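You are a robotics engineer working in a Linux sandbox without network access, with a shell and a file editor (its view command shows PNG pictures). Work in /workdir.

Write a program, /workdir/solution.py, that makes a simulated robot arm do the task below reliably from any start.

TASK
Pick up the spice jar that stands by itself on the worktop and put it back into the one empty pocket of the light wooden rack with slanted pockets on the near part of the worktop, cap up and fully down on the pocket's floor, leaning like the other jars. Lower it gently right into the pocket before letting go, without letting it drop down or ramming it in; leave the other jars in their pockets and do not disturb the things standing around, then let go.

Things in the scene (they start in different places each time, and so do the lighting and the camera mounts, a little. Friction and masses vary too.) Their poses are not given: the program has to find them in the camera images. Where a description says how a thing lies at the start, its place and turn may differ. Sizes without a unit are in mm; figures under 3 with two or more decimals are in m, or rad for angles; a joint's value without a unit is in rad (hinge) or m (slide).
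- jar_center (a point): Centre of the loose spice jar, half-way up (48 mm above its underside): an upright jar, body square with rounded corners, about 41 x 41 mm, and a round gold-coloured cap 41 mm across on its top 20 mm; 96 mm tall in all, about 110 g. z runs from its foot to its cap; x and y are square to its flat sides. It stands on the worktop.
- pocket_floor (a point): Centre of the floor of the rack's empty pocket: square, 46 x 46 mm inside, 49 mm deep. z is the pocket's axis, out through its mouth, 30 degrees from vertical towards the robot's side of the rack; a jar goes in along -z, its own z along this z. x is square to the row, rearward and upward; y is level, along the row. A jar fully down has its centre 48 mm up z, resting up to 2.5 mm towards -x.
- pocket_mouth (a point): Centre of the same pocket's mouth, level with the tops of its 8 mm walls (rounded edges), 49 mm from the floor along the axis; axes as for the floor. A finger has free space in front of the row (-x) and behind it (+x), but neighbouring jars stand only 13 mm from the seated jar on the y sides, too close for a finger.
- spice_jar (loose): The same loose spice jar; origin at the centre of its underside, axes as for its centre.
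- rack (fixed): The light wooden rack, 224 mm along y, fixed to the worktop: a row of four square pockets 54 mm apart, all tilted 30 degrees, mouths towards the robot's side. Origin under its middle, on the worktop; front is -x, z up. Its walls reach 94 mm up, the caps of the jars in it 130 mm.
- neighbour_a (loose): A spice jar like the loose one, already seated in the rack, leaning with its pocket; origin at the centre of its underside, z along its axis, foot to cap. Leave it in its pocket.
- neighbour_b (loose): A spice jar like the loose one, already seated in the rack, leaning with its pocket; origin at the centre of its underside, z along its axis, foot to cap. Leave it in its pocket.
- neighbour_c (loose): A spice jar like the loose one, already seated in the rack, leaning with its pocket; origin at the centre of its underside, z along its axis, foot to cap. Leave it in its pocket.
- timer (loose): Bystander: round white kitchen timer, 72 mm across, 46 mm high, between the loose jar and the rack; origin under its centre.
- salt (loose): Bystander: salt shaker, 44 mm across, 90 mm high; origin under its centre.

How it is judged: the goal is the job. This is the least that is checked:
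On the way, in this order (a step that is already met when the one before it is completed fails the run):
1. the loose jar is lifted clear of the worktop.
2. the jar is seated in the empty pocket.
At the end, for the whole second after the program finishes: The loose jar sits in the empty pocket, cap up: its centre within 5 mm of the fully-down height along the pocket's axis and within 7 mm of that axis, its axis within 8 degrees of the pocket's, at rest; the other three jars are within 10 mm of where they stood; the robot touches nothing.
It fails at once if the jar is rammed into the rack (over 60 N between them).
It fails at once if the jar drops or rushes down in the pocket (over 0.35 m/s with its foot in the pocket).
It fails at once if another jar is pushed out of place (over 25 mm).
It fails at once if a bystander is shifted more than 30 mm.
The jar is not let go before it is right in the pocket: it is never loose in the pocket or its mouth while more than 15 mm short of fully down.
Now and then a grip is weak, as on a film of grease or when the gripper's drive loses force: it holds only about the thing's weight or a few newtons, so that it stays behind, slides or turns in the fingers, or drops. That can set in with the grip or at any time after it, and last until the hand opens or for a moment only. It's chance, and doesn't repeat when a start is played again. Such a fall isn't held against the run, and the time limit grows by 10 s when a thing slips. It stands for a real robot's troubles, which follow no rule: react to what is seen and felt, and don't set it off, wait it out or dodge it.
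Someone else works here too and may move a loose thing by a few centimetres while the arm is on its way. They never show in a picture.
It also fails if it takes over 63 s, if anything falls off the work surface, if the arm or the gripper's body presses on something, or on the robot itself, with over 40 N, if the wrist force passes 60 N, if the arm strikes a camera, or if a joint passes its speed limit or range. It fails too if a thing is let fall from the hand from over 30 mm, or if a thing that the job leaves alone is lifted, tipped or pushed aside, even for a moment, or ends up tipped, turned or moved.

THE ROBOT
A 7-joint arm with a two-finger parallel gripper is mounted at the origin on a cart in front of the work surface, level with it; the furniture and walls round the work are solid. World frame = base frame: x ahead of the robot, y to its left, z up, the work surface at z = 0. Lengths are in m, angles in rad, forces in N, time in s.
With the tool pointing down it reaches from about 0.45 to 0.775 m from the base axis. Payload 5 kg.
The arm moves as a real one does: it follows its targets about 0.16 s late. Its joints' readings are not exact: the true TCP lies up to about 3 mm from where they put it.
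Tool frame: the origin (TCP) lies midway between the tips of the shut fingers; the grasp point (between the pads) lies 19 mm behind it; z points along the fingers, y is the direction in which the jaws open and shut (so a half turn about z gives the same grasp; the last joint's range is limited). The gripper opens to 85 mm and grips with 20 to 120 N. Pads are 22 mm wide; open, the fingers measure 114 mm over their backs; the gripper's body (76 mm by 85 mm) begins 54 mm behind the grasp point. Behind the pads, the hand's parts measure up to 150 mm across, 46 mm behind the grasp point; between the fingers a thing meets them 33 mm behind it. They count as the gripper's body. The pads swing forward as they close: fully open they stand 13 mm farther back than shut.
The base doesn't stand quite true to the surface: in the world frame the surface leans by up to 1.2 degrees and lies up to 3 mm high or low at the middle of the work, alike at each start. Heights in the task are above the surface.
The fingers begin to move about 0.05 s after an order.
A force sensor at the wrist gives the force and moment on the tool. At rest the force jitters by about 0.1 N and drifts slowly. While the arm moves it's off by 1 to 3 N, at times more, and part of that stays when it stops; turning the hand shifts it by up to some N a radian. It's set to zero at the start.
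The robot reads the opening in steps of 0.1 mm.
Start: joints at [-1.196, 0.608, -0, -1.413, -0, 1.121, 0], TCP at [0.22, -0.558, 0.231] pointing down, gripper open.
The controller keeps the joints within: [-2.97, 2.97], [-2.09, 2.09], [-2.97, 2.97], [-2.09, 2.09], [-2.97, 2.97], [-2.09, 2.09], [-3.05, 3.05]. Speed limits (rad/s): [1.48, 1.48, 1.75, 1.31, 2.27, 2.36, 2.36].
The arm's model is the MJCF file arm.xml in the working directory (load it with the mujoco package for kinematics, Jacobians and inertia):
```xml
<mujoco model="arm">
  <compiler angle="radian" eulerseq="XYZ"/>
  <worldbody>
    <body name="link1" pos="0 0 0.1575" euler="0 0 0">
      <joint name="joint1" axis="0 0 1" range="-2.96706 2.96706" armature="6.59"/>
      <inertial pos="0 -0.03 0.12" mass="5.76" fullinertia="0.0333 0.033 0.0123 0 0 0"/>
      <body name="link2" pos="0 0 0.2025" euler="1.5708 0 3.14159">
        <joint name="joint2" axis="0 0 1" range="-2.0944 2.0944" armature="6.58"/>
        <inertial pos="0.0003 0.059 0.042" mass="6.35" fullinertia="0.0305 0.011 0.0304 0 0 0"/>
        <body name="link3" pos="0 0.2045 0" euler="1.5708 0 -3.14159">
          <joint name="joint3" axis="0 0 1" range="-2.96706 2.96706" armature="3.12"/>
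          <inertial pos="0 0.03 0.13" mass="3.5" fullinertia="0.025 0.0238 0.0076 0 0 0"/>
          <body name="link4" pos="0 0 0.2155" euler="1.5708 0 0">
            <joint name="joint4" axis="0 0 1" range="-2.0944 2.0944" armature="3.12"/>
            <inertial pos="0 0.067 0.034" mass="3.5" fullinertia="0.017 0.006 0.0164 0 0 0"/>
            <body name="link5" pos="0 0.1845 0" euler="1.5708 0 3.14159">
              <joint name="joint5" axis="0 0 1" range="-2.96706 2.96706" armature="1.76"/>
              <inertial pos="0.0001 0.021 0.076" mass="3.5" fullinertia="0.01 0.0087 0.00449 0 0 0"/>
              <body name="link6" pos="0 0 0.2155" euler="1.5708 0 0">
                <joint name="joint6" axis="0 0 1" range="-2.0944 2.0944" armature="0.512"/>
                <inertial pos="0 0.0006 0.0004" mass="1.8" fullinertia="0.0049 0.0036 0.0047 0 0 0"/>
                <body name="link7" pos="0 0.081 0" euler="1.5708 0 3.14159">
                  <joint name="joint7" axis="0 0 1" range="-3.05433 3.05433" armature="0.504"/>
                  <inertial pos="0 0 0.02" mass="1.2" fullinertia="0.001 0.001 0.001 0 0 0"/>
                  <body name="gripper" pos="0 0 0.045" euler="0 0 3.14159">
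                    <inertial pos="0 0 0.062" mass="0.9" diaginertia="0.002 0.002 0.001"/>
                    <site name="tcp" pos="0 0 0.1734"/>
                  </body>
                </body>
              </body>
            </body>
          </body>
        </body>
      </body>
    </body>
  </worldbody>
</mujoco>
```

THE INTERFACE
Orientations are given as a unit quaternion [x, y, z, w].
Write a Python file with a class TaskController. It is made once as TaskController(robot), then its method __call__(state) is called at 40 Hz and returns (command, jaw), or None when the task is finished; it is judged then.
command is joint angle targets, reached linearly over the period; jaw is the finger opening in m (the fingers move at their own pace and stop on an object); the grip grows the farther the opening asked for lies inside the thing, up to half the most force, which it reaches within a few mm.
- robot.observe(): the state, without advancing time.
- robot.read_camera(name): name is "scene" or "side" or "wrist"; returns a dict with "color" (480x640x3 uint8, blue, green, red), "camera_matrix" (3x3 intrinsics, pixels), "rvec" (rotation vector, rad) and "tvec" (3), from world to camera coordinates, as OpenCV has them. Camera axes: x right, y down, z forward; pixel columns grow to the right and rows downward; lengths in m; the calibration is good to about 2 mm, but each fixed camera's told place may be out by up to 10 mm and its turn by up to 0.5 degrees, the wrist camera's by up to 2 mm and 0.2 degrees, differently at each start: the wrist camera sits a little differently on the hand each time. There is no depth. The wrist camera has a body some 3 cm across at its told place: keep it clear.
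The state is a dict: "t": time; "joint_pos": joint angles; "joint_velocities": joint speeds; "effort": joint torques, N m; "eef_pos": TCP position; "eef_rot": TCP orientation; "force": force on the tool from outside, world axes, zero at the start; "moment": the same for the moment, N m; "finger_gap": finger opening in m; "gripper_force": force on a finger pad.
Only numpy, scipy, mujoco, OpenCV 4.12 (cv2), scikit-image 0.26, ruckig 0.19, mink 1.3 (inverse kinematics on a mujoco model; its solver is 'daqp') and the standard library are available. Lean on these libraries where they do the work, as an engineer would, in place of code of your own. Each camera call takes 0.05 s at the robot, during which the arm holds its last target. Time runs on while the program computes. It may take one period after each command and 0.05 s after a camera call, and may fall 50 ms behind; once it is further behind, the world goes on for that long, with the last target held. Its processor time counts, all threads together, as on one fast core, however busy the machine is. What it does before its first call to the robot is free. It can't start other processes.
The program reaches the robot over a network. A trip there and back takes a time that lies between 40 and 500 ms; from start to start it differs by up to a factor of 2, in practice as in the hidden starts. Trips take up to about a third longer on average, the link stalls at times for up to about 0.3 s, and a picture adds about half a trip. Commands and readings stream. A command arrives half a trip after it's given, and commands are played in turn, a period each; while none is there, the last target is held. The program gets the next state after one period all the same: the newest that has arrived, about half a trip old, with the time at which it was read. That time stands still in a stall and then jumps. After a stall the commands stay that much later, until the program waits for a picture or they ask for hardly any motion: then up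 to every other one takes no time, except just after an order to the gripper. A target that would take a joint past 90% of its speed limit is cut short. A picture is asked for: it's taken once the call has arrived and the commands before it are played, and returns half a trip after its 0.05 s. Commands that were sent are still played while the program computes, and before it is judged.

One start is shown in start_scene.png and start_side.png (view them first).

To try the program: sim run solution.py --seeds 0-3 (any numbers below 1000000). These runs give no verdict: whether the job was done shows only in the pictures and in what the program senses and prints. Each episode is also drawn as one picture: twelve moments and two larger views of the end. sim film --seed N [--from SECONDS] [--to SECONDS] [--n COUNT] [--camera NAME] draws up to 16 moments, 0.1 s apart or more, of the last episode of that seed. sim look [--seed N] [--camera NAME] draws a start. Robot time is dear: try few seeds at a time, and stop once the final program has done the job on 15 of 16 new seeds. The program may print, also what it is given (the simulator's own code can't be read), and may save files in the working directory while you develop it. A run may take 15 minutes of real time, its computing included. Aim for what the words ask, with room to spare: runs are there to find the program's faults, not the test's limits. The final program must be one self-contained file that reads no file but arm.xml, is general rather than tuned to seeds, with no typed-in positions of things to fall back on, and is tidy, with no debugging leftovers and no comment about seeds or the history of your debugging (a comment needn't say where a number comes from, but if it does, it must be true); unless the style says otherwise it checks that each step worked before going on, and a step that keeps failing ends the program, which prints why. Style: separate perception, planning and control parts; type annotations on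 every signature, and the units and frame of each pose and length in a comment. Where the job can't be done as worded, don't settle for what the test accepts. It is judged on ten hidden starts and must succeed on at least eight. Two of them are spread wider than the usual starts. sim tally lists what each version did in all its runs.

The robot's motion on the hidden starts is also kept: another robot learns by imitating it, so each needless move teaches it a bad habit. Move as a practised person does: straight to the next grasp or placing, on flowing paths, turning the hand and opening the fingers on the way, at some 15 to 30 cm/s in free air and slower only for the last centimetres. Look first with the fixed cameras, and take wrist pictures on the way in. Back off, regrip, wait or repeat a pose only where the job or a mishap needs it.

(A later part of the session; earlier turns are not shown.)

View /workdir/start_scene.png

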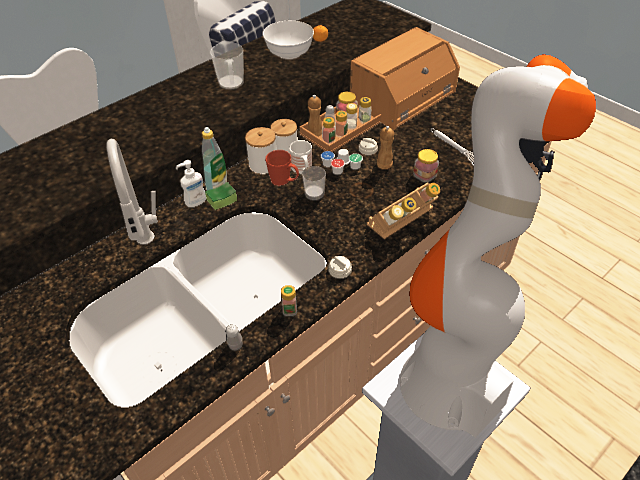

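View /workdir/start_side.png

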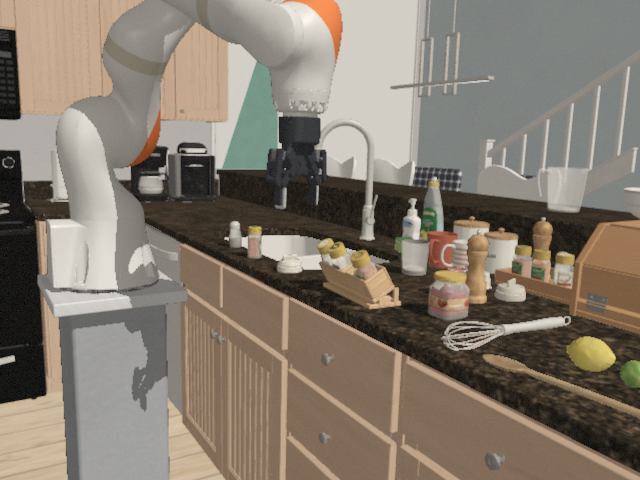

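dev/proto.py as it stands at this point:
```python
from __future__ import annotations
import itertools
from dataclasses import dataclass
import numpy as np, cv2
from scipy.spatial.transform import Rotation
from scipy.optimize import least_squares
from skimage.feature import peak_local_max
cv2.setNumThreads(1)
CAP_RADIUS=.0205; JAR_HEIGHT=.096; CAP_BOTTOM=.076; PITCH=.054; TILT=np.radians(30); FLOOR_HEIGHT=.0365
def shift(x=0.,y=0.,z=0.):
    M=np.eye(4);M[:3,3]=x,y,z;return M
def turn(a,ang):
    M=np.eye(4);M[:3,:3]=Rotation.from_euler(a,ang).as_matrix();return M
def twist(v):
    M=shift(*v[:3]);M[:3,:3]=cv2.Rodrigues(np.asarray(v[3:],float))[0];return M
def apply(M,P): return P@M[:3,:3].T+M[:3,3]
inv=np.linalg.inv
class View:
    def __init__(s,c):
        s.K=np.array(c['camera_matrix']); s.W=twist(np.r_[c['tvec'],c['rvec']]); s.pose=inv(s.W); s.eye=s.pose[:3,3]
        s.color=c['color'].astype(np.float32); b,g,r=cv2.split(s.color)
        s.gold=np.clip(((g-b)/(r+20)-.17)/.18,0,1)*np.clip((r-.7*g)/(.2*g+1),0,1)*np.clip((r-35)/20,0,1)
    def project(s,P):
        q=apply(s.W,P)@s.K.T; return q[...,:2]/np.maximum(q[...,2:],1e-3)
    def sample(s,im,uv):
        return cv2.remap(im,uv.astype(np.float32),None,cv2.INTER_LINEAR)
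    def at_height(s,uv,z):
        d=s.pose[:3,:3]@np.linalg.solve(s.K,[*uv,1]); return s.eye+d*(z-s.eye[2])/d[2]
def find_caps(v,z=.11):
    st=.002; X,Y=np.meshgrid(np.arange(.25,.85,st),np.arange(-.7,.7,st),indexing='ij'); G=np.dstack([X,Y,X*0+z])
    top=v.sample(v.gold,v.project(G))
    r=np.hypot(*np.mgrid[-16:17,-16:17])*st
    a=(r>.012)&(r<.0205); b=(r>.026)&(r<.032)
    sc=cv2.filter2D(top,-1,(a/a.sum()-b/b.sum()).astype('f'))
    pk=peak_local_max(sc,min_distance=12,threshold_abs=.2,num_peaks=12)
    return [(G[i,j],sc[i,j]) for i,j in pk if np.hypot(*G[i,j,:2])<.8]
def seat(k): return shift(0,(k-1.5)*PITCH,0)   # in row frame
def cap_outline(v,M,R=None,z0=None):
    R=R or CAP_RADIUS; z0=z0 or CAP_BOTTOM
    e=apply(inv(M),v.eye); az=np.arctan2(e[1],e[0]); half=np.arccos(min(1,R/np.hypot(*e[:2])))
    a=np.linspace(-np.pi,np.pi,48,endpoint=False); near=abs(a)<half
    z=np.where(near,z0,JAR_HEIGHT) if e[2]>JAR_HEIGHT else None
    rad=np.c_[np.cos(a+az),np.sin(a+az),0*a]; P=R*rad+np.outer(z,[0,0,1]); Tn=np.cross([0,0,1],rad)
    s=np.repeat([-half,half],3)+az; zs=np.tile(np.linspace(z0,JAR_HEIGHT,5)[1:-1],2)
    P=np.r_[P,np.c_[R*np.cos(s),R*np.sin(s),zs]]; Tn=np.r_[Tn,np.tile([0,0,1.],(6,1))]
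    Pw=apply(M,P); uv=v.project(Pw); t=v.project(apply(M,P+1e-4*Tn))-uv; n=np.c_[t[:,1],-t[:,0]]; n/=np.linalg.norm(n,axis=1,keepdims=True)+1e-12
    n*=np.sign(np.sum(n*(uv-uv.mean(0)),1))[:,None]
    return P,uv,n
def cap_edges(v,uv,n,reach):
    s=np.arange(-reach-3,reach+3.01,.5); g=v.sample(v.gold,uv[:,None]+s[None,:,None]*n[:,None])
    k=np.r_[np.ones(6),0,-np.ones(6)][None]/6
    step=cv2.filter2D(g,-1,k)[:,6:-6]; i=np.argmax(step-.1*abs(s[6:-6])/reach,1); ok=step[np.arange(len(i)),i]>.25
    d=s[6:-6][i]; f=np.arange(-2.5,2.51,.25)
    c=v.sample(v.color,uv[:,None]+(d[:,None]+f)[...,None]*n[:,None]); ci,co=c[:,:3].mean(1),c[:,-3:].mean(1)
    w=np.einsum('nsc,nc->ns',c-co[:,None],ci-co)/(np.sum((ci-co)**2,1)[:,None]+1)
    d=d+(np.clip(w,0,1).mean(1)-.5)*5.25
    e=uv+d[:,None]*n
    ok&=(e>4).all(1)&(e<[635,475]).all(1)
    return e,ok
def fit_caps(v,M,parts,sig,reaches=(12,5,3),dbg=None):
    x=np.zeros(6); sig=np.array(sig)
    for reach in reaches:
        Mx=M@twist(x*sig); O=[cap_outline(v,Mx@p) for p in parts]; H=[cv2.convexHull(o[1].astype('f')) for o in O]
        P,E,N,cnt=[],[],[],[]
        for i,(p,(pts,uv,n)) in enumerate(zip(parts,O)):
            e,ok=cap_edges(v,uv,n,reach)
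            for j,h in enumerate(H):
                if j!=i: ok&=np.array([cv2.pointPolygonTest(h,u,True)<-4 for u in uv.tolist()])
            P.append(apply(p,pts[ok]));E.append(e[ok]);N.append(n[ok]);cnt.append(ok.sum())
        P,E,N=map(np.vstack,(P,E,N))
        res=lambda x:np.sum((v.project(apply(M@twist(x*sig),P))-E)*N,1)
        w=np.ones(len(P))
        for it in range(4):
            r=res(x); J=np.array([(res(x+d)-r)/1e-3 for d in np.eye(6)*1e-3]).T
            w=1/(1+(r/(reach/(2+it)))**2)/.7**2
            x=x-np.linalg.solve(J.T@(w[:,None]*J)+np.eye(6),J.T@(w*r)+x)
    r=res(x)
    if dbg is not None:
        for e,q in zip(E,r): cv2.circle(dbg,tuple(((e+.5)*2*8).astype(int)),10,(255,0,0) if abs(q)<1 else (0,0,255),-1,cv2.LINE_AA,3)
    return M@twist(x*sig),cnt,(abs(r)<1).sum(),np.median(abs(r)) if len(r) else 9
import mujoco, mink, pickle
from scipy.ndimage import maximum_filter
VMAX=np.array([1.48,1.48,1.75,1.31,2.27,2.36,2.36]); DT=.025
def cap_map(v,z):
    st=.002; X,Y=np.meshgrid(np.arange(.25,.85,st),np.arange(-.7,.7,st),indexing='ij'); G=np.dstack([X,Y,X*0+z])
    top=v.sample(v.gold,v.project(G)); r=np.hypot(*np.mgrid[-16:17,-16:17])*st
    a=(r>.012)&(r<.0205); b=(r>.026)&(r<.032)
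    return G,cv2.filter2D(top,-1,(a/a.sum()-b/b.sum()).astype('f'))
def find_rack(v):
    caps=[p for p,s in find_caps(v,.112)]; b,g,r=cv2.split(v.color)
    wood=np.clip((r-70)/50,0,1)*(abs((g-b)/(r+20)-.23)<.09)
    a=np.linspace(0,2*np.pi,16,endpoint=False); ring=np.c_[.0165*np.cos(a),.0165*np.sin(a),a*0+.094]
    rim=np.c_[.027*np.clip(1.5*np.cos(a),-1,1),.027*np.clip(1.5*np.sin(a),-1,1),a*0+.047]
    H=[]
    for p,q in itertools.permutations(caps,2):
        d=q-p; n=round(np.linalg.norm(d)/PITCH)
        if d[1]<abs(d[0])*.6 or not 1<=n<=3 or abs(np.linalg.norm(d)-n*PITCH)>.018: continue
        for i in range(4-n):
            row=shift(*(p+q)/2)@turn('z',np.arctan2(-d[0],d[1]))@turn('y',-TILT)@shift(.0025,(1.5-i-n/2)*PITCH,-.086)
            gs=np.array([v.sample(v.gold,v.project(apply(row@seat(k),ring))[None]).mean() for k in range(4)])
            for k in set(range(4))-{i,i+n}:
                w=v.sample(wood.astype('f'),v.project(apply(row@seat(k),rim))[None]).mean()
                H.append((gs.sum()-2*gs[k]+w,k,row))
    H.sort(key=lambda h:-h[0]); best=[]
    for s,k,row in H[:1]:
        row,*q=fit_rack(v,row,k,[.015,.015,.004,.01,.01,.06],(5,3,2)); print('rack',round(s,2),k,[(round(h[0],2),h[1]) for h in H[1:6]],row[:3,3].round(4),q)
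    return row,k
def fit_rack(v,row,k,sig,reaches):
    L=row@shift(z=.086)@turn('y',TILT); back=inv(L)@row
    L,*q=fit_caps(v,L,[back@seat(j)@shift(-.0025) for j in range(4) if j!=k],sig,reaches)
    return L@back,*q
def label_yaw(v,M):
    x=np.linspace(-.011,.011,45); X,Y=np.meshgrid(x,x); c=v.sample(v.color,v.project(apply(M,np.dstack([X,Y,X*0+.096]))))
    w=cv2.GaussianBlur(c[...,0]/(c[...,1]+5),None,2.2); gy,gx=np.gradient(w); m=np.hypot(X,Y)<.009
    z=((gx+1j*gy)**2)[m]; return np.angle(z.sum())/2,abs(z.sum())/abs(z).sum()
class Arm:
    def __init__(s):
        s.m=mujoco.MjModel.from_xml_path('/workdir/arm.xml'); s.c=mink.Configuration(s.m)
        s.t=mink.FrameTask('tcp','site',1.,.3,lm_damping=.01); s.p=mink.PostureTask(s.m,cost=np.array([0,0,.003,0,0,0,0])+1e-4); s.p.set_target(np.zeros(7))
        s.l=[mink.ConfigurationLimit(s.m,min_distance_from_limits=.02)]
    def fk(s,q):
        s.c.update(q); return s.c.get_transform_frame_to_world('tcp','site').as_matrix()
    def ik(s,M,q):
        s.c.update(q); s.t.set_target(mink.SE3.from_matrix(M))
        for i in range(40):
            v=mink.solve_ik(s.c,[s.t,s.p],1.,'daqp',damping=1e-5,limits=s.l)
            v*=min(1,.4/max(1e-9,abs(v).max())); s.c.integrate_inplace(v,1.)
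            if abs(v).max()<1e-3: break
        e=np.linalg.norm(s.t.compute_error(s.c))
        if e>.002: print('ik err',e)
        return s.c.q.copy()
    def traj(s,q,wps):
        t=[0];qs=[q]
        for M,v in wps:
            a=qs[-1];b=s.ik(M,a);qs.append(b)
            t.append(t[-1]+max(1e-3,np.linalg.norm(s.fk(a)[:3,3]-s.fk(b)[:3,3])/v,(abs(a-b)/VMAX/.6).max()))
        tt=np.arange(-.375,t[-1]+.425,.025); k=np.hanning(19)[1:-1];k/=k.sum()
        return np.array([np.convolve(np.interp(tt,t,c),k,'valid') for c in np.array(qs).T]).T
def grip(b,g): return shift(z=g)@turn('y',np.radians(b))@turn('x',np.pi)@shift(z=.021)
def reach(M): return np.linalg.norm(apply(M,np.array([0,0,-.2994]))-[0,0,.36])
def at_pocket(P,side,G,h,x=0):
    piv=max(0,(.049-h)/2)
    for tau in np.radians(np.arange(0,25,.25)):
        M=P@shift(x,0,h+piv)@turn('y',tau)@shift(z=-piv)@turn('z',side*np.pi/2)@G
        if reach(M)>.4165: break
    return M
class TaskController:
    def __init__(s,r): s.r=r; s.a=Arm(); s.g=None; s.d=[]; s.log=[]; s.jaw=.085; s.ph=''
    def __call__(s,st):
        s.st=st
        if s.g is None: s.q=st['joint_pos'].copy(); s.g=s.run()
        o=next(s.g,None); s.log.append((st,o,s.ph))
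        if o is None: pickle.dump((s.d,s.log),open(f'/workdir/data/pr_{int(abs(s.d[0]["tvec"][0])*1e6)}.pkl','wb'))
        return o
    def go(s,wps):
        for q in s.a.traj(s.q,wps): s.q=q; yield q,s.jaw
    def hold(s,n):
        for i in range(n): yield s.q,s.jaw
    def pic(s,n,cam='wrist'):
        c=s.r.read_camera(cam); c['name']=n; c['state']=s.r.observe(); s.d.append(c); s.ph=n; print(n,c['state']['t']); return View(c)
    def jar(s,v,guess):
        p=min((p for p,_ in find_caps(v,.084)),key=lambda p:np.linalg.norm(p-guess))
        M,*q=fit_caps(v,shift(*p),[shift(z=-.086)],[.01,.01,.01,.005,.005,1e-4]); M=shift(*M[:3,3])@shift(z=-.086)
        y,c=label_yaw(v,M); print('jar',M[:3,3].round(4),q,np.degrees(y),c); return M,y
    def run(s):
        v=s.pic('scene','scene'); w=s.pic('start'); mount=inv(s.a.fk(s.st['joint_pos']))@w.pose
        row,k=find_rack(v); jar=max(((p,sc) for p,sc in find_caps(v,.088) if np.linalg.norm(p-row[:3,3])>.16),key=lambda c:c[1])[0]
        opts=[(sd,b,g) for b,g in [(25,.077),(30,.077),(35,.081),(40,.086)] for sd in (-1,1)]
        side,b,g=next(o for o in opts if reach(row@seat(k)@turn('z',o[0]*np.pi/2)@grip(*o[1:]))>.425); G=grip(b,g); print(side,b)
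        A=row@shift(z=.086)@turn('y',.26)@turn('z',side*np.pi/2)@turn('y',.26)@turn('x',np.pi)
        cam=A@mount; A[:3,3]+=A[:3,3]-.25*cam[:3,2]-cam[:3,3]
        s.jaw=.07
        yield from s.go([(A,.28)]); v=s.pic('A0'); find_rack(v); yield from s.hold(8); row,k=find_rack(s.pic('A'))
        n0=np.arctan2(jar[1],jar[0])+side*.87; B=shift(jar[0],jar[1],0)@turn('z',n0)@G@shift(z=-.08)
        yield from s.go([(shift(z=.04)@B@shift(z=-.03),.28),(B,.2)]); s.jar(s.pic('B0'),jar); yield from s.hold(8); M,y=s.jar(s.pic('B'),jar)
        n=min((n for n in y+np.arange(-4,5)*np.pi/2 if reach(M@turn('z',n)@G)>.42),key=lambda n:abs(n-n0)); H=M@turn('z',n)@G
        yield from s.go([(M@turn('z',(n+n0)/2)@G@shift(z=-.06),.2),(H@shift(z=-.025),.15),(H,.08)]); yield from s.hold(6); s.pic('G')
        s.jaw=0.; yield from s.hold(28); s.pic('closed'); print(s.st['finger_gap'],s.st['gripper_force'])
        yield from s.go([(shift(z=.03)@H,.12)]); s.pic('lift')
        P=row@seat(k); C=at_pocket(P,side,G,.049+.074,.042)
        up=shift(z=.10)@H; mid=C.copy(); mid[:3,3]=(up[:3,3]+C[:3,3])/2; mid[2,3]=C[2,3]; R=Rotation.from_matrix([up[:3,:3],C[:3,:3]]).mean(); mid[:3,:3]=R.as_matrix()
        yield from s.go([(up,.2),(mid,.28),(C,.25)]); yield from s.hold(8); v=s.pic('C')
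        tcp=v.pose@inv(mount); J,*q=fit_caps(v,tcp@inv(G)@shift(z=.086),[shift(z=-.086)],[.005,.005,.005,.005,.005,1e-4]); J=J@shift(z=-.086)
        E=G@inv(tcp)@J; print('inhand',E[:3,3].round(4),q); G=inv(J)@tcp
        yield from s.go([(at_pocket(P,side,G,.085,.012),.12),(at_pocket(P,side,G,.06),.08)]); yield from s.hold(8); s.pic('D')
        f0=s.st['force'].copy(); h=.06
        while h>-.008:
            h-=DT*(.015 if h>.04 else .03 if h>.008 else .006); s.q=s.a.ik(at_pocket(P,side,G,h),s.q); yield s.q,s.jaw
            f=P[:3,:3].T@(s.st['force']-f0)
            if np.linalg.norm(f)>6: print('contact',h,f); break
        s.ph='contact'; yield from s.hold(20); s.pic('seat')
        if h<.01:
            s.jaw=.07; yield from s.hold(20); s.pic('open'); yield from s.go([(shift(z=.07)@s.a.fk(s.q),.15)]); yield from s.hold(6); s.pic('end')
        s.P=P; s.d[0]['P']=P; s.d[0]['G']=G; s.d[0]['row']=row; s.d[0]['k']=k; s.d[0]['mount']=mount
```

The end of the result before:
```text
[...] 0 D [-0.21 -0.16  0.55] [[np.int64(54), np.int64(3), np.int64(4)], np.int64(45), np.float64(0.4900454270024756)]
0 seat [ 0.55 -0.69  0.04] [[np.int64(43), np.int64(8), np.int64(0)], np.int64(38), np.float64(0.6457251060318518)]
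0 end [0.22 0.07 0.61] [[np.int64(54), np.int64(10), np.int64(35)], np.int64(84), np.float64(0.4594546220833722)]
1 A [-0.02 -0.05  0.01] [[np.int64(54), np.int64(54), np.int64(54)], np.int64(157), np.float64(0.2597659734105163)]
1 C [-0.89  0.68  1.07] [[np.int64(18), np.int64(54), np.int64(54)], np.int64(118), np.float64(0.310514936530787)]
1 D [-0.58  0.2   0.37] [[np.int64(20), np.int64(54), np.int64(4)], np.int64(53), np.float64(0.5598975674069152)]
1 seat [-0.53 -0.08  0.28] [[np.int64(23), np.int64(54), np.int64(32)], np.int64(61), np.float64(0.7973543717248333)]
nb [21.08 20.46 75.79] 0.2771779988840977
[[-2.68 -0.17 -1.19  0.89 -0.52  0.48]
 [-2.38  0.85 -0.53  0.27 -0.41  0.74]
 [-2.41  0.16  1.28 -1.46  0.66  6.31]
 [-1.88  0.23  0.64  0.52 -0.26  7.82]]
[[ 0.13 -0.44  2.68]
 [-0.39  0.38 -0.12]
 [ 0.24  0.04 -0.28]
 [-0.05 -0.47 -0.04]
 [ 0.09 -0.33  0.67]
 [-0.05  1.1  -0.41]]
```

```bash
cd /workdir/dev; cat > h.py <<'E'
from proto import *
import glob,sys
D=[pickle.load(open(f,'rb'))[0] for f in sorted(glob.glob('/workdir/data/pr_*'))]
out=[]
for d in D:
    row,k=d[0]['row'],d[0]['k']
    for c in d:
        if c['name'] in ('A','C','D'):
            v=View(c); r2,*q=fit_rack(v,row,k,[.003,.003,.003,.002,.002,.002],(6,3)); im=cv2.resize(c['color'],None,fx=3,fy=3,interpolation=cv2.INTER_CUBIC)
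            px=lambda P:((v.project(P)+.5)*3*8).astype(np.int32)
            for j in range(4):
                sq=np.array([[1,1],[1,-1],[-1,-1],[-1,1.]])
                cv2.polylines(im,[px(apply(r2@seat(j),np.c_[sq*.027,[.049]*4]))],True,(255,0,0),1,cv2.LINE_AA,3)
                if j!=k:
                    P,uv,n=cap_outline(v,r2@seat(j)@shift(-.0025))
                    for u in uv: cv2.circle(im,tuple(((u+.5)*24).astype(int)),10,(0,0,255),-1,cv2.LINE_AA,3)
            out.append(im[:1000,700:1330])
cv2.imwrite('/workdir/pics/m1.png',np.vstack([np.hstack(out[:3]),np.hstack(out[3:])]))
# straightness of the counter edge
for d,n,(u0,u1) in [(D[0],'A',(470,505))]:
    g=next(c for c in d if c['name']==n)['color'][...,2].astype('f'); vs=np.r_[2:100,260:330]
    us=np.array([u0+np.clip((190-g[v,u0:u1])/110,0,1).sum() for v in vs]); p=np.polyfit(vs,us,1); print((us-np.polyval(p,vs))[::8].round(1))
E
python h.py
```

View /workdir/pics/m1.png

```text
[ 0.   0.2 -0.5 -0.3 -0.2 -0.1  0.1  0.3 -0.5 -0.4  0.6  0.1  0.1 -0.8
  0.3  0.3  0.6 -0.5 -0.7  0.1 -0. ]
```

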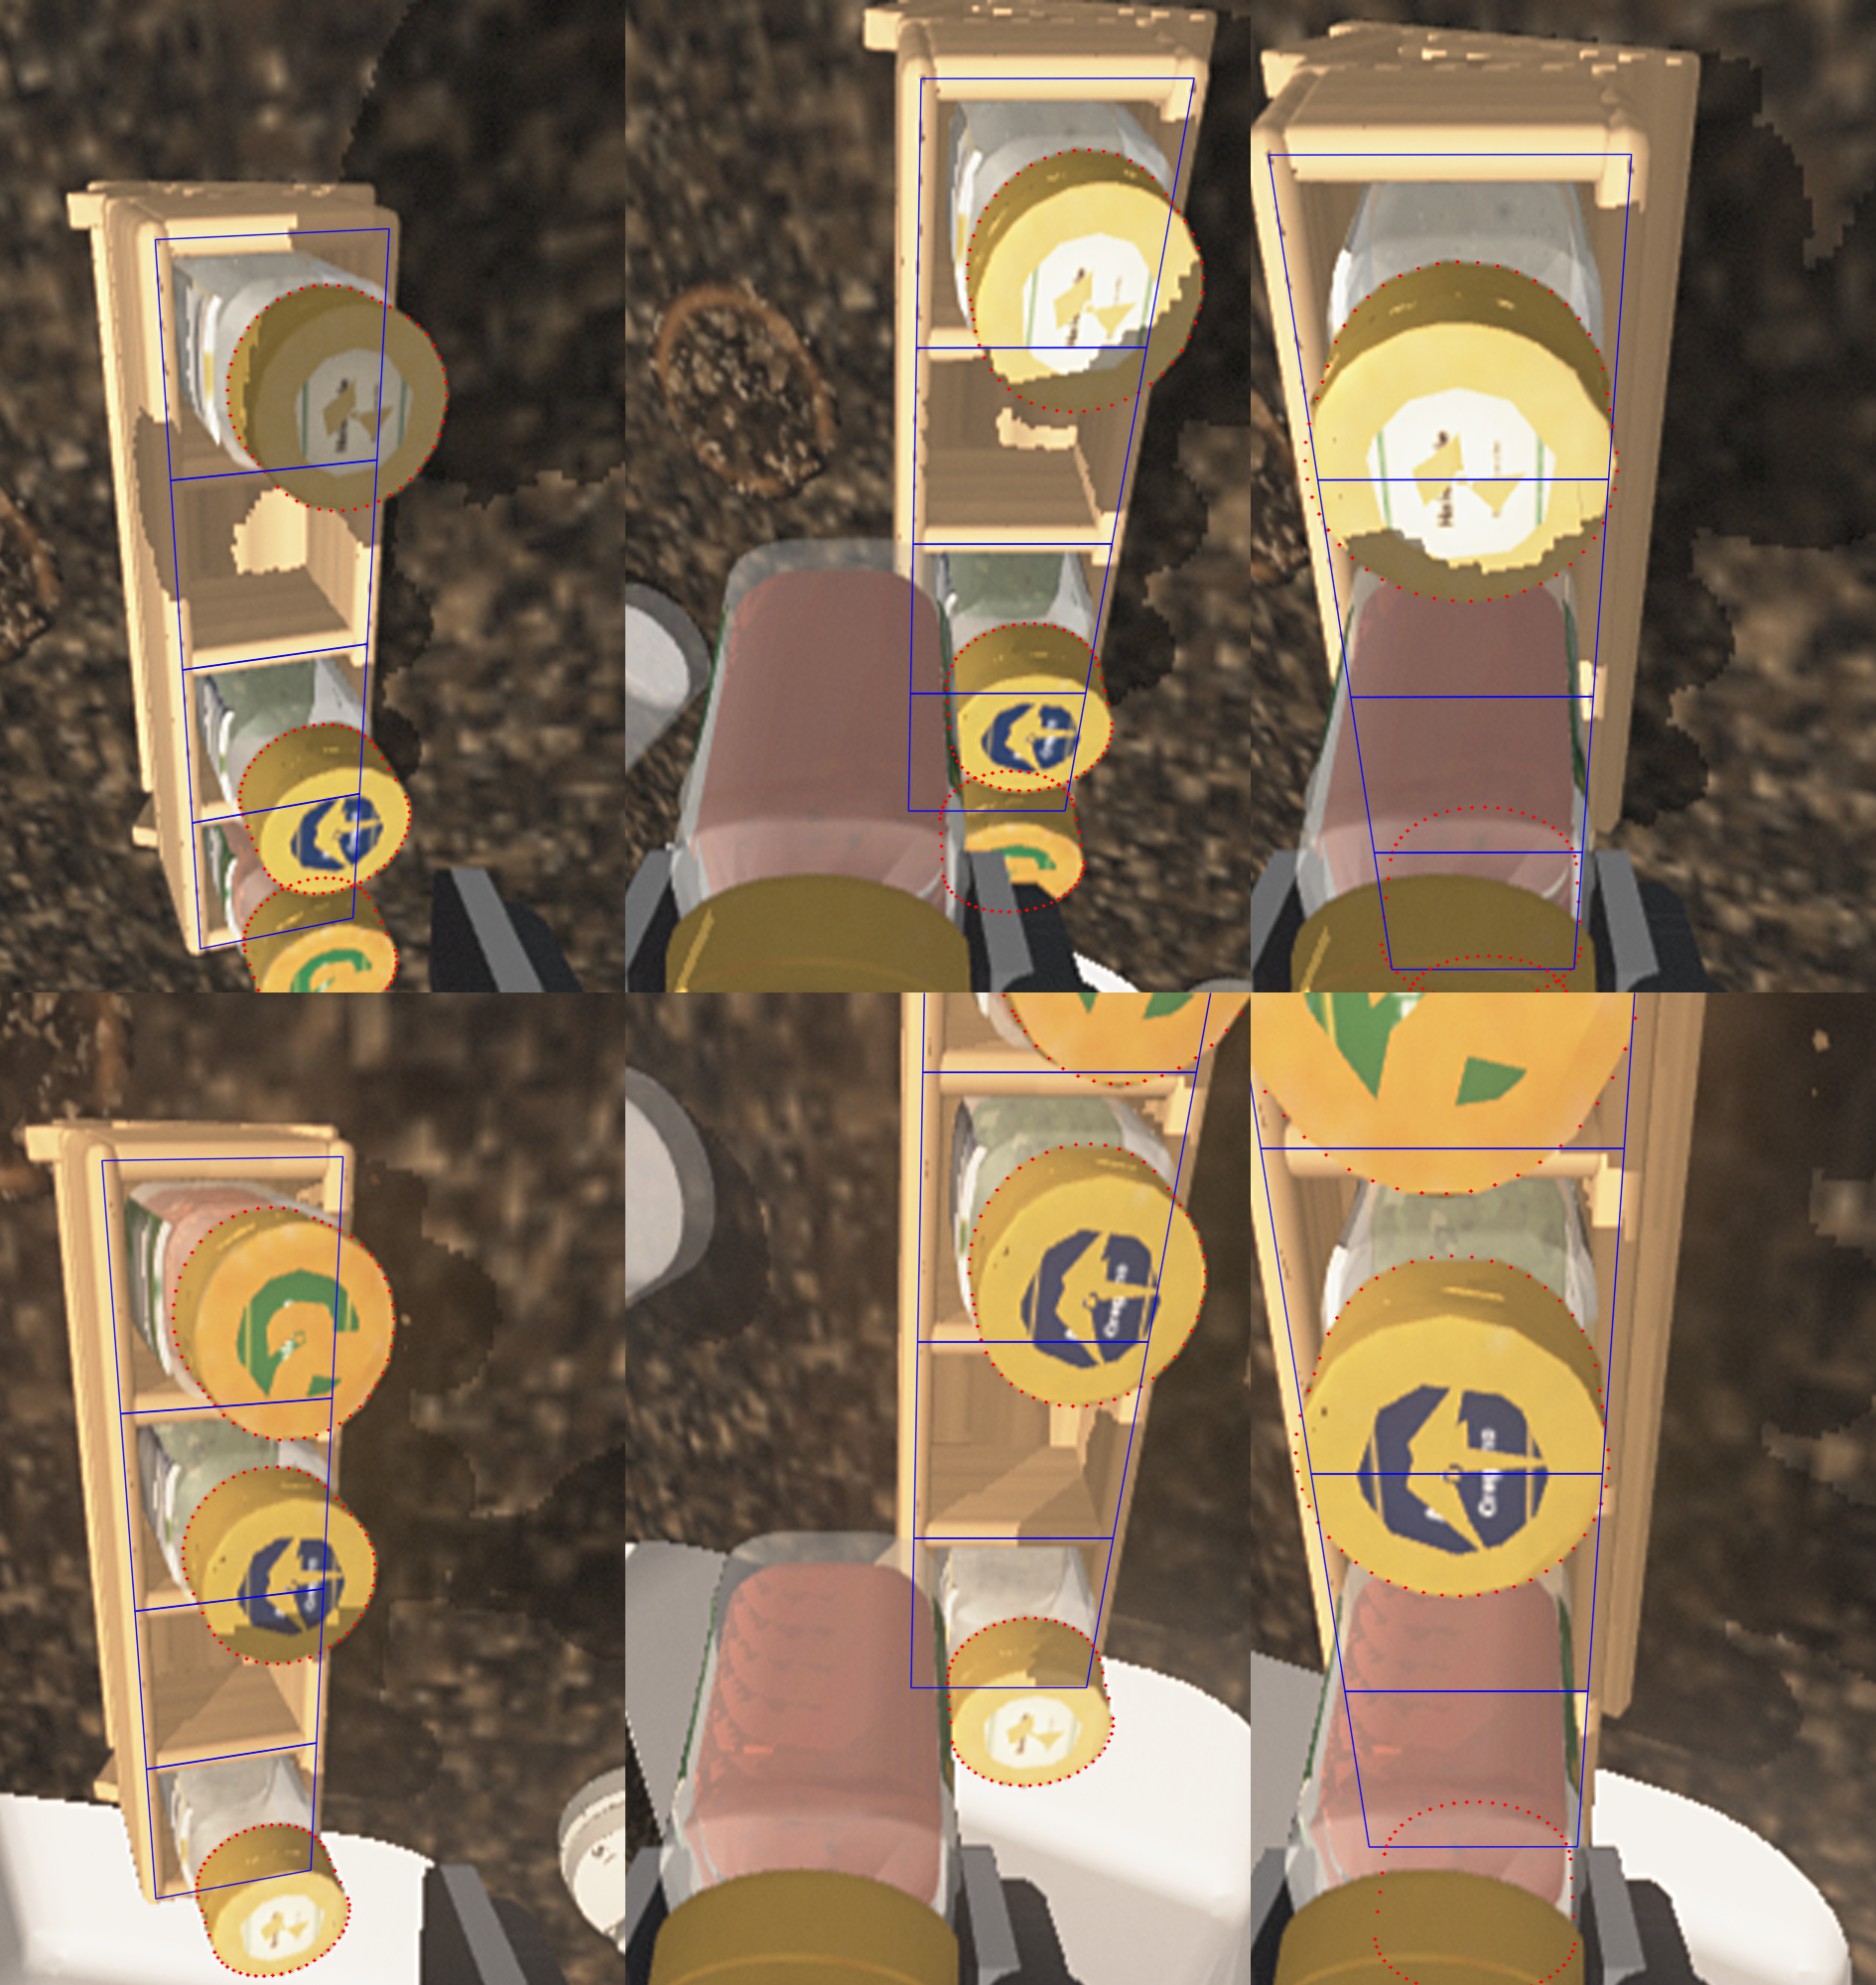

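```bash
cd /workdir/dev; python - <<'E'
s=open('proto.py').read()
i=s.index("        P=row@seat(k); C=at_pocket"); 
s=s[:i]+'''        g0=s.st['finger_gap']
        for dj in [.005,.003,.002,.0015,.001,.0007,.0005,.0003,.0005]:
            s.jaw=g0-dj; yield from s.hold(16); print(dj,s.st['finger_gap'],s.st['gripper_force'])
        s.pic('light'); yield from s.go([(shift(z=.003)@H,.1)]); yield from s.hold(8)
        for i in range(75):
            s.q=s.a.ik(shift(z=.003-i*.0001)@H,s.q); yield s.q,s.jaw
            if i%4==0: print(i,(s.st['eef_pos']-H[:3,3]).round(4),s.st['force'].round(1),s.st['gripper_force'])
            if s.st['force'][2]>35: break
        yield from s.go([(shift(z=.01)@H,.1)]); s.pic('after')
'''
open('ex2.py','w').write(s.replace('data/pr_','data/ex2_'))
E
cd ..; sim run dev/ex2.py --seeds 4
```

```text
seed 4: ran (15.76 s, 0.06 s of it while the program computed)
  peaks (forces smoothed over 0.04 s; joint_speed as a share of its limit): {'wrist_N': 54.81, 'joint_speed': 0.41}
  printed:
    scene 0.1333
    start 0.2917
    rack 3.01 2 [(np.float32(2.95), 2), (np.float32(2.77), 2), (np.float32(2.32), 3), (np.float32(2.23), 0), (np.float32(2.17), 1)] [ 0.5692 -0.2248  0.038 ] [[np.int64(43), np.int64(44), np.int64(54)], np.int64(109), np.float64(0.5551901575896199)]
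    -1 25
    A0 2.5167
    rack 2.89 2 [(np.float32(2.76), 2), (np.float32(2.43), 2), (np.float32(2.22), 3), (np.float32(1.99), 1), (np.float32(1.98), 0)] [ 0.5678 -0.2229  0.0352] [[np.int64(54), np.int64(54), np.int64(54)], np.int64(151), np.float64(0.2857278625614956)]
    A 2.8833
    rack 3.25 2 [(np.float32(2.96), 2), (np.float32(2.88), 2), (np.float32(2.27), 3), (np.float32(2.25), 1), (np.float32(2.05), 0)] [ 0.5679 -0.2229  0.0352] [[np.int64(54), np.int64(54), np.int64(54)], np.int64(148), np.float64(0.26643774812704135)]
    B0 4.425
    jar [ 0.4444 -0.0221 -0.0069] [[np.int64(54)], np.int64(53), np.float64(0.2521427632717306)] 66.03354 0.74881715
    B 4.7917
    jar [ 0.4445 -0.0222 -0.0067] [[np.int64(54)], np.int64(53), np.float64(0.2306314653682525)] 66.238304 0.7481139
    G 6.2083
    closed 7.075
    0.040278 59.34567543910816
    lift 7.8917
    0.005 0.040131 60.33244448597543
    0.003 0.040131 60.331831410876475
    0.002 0.040131 60.3319073622697
    0.0015 0.040131 60.33206579682883
    0.001 0.040131 60.332760206074454
    0.0007 0.040131 60.33269107196247
    0.0005 0.040131 60.33228798012715
    0.0003 0.040131 60.33222016005311
    0.0005 0.040131 60.33245629223529
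    light 11.6583
    0 [-0.     -0.      0.0034] [ 1.5 -0.8 -1.5] 60.327219486935064
    4 [-0.      0.      0.0031] [ 1.6 -0.6 -1.2] 60.32716561749112
    8 [0.     0.     0.0029] [ 1.5 -0.6 -1. ] 60.32696383976145
    12 [-0.      0.      0.0026] [ 1.6 -0.7 -1.2] 60.327111892111134
    16 [-0.     -0.      0.0023] [ 1.4 -0.8 -1.1] 60.32777149201138
    20 [0.     0.     0.0019] [ 1.3 -0.9 -1.2] 60.327568787906785
    24 [ 0.     -0.      0.0015] [ 1.7 -0.8 -1.4] 60.32768952572951
    28 [-0.     -0.      0.0011] [ 1.5 -0.5 -1.1] 60.3276749359793
    32 [ 0.     -0.      0.0007] [ 1.3 -0.6 -1.1] 60.32742483133916
    36 [-0.      0.      0.0003] [ 1.9 -0.5  3.1] 60.681572730245534
    40 [0.     0.     0.0002] [ 2.1 -0.9 15.8] 62.02869578904938
    44 [0.0001 0.     0.0001] [ 2.  -1.1 28.2] 63.25735783640994
    after 14.425
seed 4 drawn, picture: /workdir/pics/film_18_4.png
1 run
```

```bash
cd /workdir/dev; python - <<'E'
s=open('proto.py').read()
i=s.index("        s.jaw=0.; yield"); 
s=s[:i]+'''        for j in [.043,.042,.0415,.041,.0405,.040,.0395,.039,.038,.037,.036,.038,.040,.0405,.041,.0415,.042,.05,.0402]:
            s.jaw=j; yield from s.hold(14); print(j,s.st['finger_gap'],round(s.st['gripper_force'],1),s.st['force'].round(1))
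        s.pic('closed'); yield from s.go([(shift(z=.03)@H,.1)]); yield from s.hold(8);s.pic('light');  yield from s.go([(shift(z=.002)@H,.1)]); yield from s.hold(8)
        for i in range(75):
            s.q=s.a.ik(shift(z=.002-i*.00006)@H,s.q); yield s.q,s.jaw
            if i%4==0: print(i,(s.st['eef_pos']-H[:3,3]).round(4),s.st['force'].round(1),s.st['gripper_force'])
            if s.st['force'][2]>25: break
        yield from s.go([(shift(z=.01)@H,.1)]); s.pic('after')
'''
open('ex2.py','w').write(s.replace('data/pr_','data/ex2_'))
E
cd ..; sim run dev/ex2.py --seeds 5
```

```text
seed 5: ran (19.41 s, 0.07 s of it while the program computed)
  peaks (forces smoothed over 0.04 s; joint_speed as a share of its limit): {'wrist_N': 8.29, 'joint_speed': 0.4}
  printed:
    scene 0.1417
    start 0.3167
    rack 2.89 3 [(np.float32(2.54), 0), (np.float32(2.4), 2), (np.float32(2.19), 3), (np.float32(1.94), 3), (np.float32(1.86), 0)] [ 0.5188 -0.3641  0.0386] [[np.int64(41), np.int64(28), np.int64(42)], np.int64(75), np.float64(0.700102442258307)]
    -1 25
    A0 2.075
    rack 3.29 3 [(np.float32(3.28), 3), (np.float32(3.23), 3), (np.float32(3.03), 0), (np.float32(3.01), 0), (np.float32(2.99), 0)] [ 0.5054 -0.3599  0.0373] [[np.int64(54), np.int64(47), np.int64(46)], np.int64(137), np.float64(0.282494657593619)]
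    A 2.45
    rack 3.29 3 [(np.float32(3.01), 0), (np.float32(2.52), 3), (np.float32(2.45), 0), (np.float32(2.41), 3), (np.float32(2.41), 0)] [ 0.5053 -0.3598  0.0373] [[np.int64(54), np.int64(47), np.int64(46)], np.int64(139), np.float64(0.2972516263784504)]
    B0 4.7917
    jar [ 0.486   0.0438 -0.0074] [[np.int64(54)], np.int64(51), np.float64(0.22604344657271305)] 23.75847 0.78341806
    B 5.1667
    jar [ 0.4861  0.0437 -0.0073] [[np.int64(54)], np.int64(52), np.float64(0.2693345100028438)] 24.02216 0.78754544
    G 6.625
    0.043 0.043218 0.0 [ 0.7 -1.3  0.4]
    0.042 0.042041999999999996 0.1 [ 1.  -1.2  0.6]
    0.0415 0.041454 0.1 [ 0.9 -1.2  0.6]
    0.041 0.04116 7.0 [ 0.8 -1.5  2. ]
    0.0405 0.040866 19.1 [ 0.5 -2.   3.4]
    0.04 0.040719 32.2 [ 0.5 -2.1  5.1]
    0.0395 0.040424999999999996 45.8 [ 0.4 -2.4  6.9]
    0.039 0.040278 59.3 [ 0.3 -2.5  8.6]
    0.038 0.040278 59.3 [ 0.2 -2.5  8.5]
    0.037 0.040278 59.3 [ 0.4 -2.6  8.4]
    0.036 0.040278 59.3 [ 0.3 -2.5  8.5]
    0.038 0.040278 59.3 [ 0.3 -2.6  8.5]
    0.04 0.040278 58.5 [ 0.3 -2.6  8.4]
    0.0405 0.040572 33.4 [ 0.7 -1.6  5. ]
    0.041 0.041013 11.2 [ 1.  -1.2  2.2]
    0.0415 0.041454 0.1 [ 1.  -1.2  0.4]
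    0.042 0.042041999999999996 0.0 [ 0.6 -1.3  0.3]
    0.05 0.04998 0.0 [ 0.8 -1.3  0.5]
    0.0402 0.040719 26.8 [ 0.6 -1.9  4.1]
    closed 13.4667
    light 14.575
    0 [-0.     -0.      0.0024] [ 0.4 -1.5 -0.9] 18.00020426759147
    4 [-0.     -0.      0.0021] [ 0.7 -1.2 -0.9] 18.000194084015675
    8 [-0.     0.     0.002] [ 0.7 -1.5 -0.9] 18.000157864153152
    12 [-0.      0.      0.0018] [ 0.7 -1.5 -0.8] 18.000813071848825
    16 [-0.      0.      0.0016] [ 0.5 -1.6 -0.7] 17.99960468124482
    20 [-0.     -0.      0.0013] [ 0.5 -1.5 -0.6] 17.999891411309363
    24 [-0.     -0.      0.0011] [ 0.6 -1.4 -0.5] 18.000223012495553
    28 [-0.     -0.      0.0009] [ 0.5 -1.4 -0.8] 17.99995805180515
    32 [-0.     -0.      0.0006] [ 0.8 -1.5 -0.6] 18.000252675265074
    36 [-0.     -0.      0.0004] [ 0.6 -1.6 -0.7] 18.00000649964204
    40 [-0.     -0.      0.0001] [ 0.8 -1.5 -0.6] 18.00002649790258
    44 [-0.  0. -0.] [ 0.8 -1.5  2. ] 18.086904813389992
    48 [ 0.      0.     -0.0003] [ 0.6 -1.5  2.1] 17.997110788710415
    52 [ 0.      0.     -0.0005] [ 0.4 -1.5  2.2] 17.969294624053873
    56 [ 0.      0.     -0.0007] [ 0.6 -1.7  2.2] 17.939273086376488
    60 [ 0.     0.    -0.001] [ 0.8 -1.5  2.3] 17.90705794483074
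    64 [ 0.      0.     -0.0012] [ 0.6 -1.7  2.2] 17.87494175558095
    68 [ 0.      0.     -0.0014] [ 0.7 -1.6  2.1] 17.843577807652764
    72 [ 0.      0.     -0.0017] [ 0.8 -1.6  2.4] 17.815248004335444
    after 18.0667
seed 5 drawn, picture: /workdir/pics/film_19_5.png
1 run
```

```bash
cd /workdir/dev; cat > cal.py <<'E'
from proto import *
import glob,sys
np.set_printoptions(precision=2,suppress=True,linewidth=200)
D=[pickle.load(open(f,'rb'))[0] for f in sorted(glob.glob('/workdir/data/pr_*')+glob.glob('/workdir/data/ex2_*'))]
def obs(v,M,others=()):
    P,uv,n=cap_outline(v,M); e,ok=cap_edges(v,uv,n,3)
    for o in others:
        h=cv2.convexHull(cap_outline(v,o)[1].astype('f')); ok&=np.array([cv2.pointPolygonTest(h,u,True)<-4 for u in uv.tolist()])
    return P[ok],e[ok],n[ok]
def shape(P,s,eye):
    # s: R, rho_top, z0, dR_low
    t=(P[:,2]-.076)/.02; rad=np.c_[P[:,:2]/.0205,0*t]; tan=np.where(((t>.01)&(t<.99))[:,None],[0,0,1.],np.cross([0,0,1],rad))
    n=np.cross(tan,P-eye); n/=np.linalg.norm(n,axis=1,keepdims=True); n*=np.sign(np.sum(n*(P-[0,0,.086]),1))[:,None]
    rho=s[1]*(t>.99)
    return (rad*(s[0]-s[3]*(1-t)-rho)[:,None]+np.outer(s[2]*(1-t)+96*t-rho,[0,0,1])+rho[:,None]*n)/1000
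O=[];M0=[];F=[];ims=[]
for ei,d in enumerate(D):
    M=None
    for c in d:
        if c['name'] in ('B0','B','G'):
            v=View(c)
            if M is None: M=shift(*max((p for p in find_caps(v,.08) if p[0][1]>-.05 and p[0][0]<.55),key=lambda p:p[1])[0])
            M,*q=fit_caps(v,shift(*M[:3,3]),[shift(z=-.086)],[.01,.01,.01,.005,.005,1e-4])
            O.append((ei,v,*obs(v,M@shift(z=-.086))))
            if c['name']=='G':
                t=Rotation.from_quat(c['state']['eef_rot']).as_matrix()[:,0]; n=np.arctan2(t[1],t[0]); u=v.project(apply(M@turn('z',n),np.array([.0205,0,-.086])))
                pr=v.color[int(u[1])-12:int(u[1])+12,int(u[0])-10:int(u[0])+10,0].mean(1); g=np.diff(pr); i=g[:18].argmax(); w=g[i-1:i+2]; e=int(u[1])-12+.5+(w@np.arange(i-1,i+2))/w.sum(); print('foot',u,e,pr.round())
                F.append((ei,v,n,e)); ims.append(c['color'][150:430,200:400])
    M0.append(M[:3,3])
n=len(M0); cv2.imwrite('/workdir/pics/m1.png',cv2.resize(np.hstack(ims),None,fx=2.3,fy=2.3))
def res(x,fix):
    r=[];cam=x[7+3*n:].reshape(n,6)
    def pose(ei,v): return v.pose@twist(cam[ei]*np.r_[[1e-3]*3,[.0015]*3])@v.W@shift(*M0[ei]+x[7+3*ei:10+3*ei]/1e3)@twist(np.r_[0,0,0,np.radians(x[4:6]),0])@shift(z=-.086)
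    for ei,v,P,e,N in O:
        M=pose(ei,v); r.append(np.sum((v.project(apply(M,shape(P,x,apply(inv(M),v.eye))))-e)*N,1)/.5)
    for ei,v,a,e in F: r.append([(v.project(apply(pose(ei,v)@turn('z',a),np.array([x[6]/1e3,0,0])))[1]-e)/.3])
    return np.r_[np.concatenate(r),cam.ravel(),x[3]*fix,x[4:6]/1]
for fix in (0,100):
    s=least_squares(res,np.r_[20.5,1,76,0,0,0,20,np.zeros(9*n)],loss='soft_l1',args=(fix,)); print('loose',s.x[:7],np.median(abs(s.fun))*.5,s.cost); print(np.array(M0)*1e3+s.x[7:7+3*n].reshape(n,3),s.x[7:7+3*n].reshape(n,3)); print(s.x[7+3*n:].reshape(n,6))
E
python cal.py
```

View /workdir/pics/m1.png

```text
foot [306.9  182.75] 182.28983334360032 [38. 37. 37. 37. 35. 35. 34. 34. 32. 32. 30. 31. 50. 74. 82. 83. 84. 86. 87. 88. 88. 87. 85. 84.]
foot [302.99 182.71] 181.72366863691624 [33. 34. 33. 33. 32. 31. 30. 27. 28. 28. 26. 30. 56. 69. 70. 72. 74. 76. 77. 78. 78. 76. 74. 71.]
foot [305.5  181.71] 180.66859953725444 [28. 30. 30. 30. 30. 32. 31. 31. 30. 31. 28. 34. 68. 84. 84. 84. 84. 85. 86. 87. 87. 86. 87. 86.]
foot [304.16 181.83] 180.81297704644305 [35. 34. 34. 34. 35. 36. 34. 36. 36. 35. 34. 37. 67. 86. 91. 93. 93. 95. 97. 98. 97. 96. 95. 95.]
loose [20.21  1.44 76.01 -0.47 -0.56 -0.38 19.67] 0.16287717856066952 120.24492562879999
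[[445.71 -23.84  81.67]
 [488.02  42.22  81.52]
 [426.57 101.63  82.02]
 [462.51  95.6   82.4 ]] [[ 1.57 -0.72  1.36]
 [ 0.96 -1.71  1.51]
 [ 1.64 -1.12  1.5 ]
 [ 1.55 -0.78  1.39]]
[[ 0.06  0.05  0.05 -0.6   0.06  0.05]
 [ 0.28  0.22  0.2   0.11  0.25  0.06]
 [ 0.17  0.13  0.11 -0.47 -0.17  0.02]
 [ 0.04 -0.04 -0.03 -0.73  2.26  0.26]]
loose [20.52  3.03 74.86 -0.01 -1.34 -1.11 19.04] 0.1845689025613546 134.0175019293743
[[445.57 -23.82  82.24]
 [488.03  42.46  82.07]
 [426.27 101.75  82.58]
 [462.28  95.92  83.  ]] [[ 1.42 -0.7   1.93]
 [ 0.97 -1.47  2.07]
 [ 1.33 -1.    2.06]
 [ 1.32 -0.46  1.99]]
[[ 0.02  0.21  0.19 -0.39 -0.16 -0.09]
 [ 0.31  0.35  0.31  0.26  0.67  0.32]
 [ 0.11  0.16  0.14 -0.33 -0.4  -0.07]
 [ 0.02 -0.04 -0.04 -0.36  2.62  0.25]]
```

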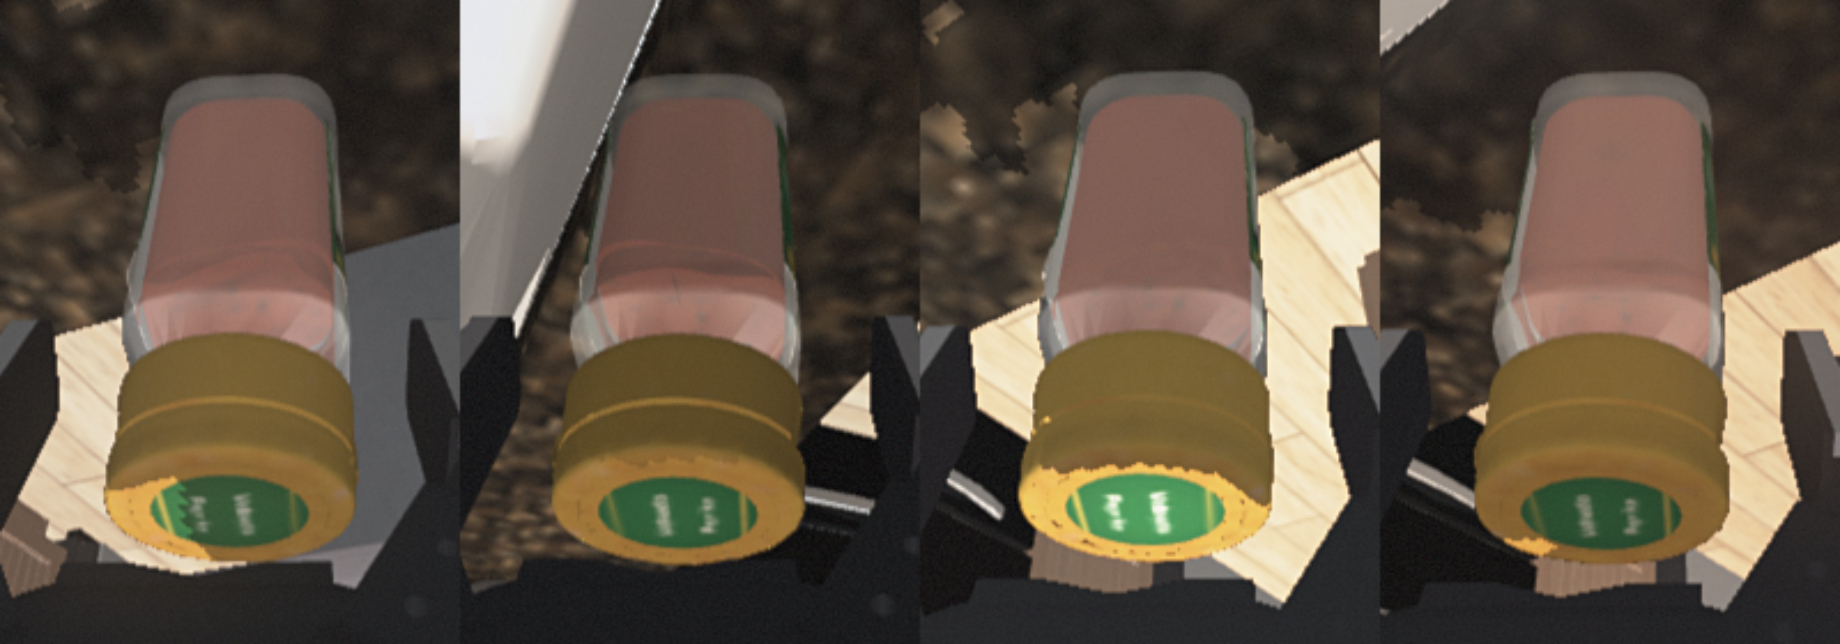

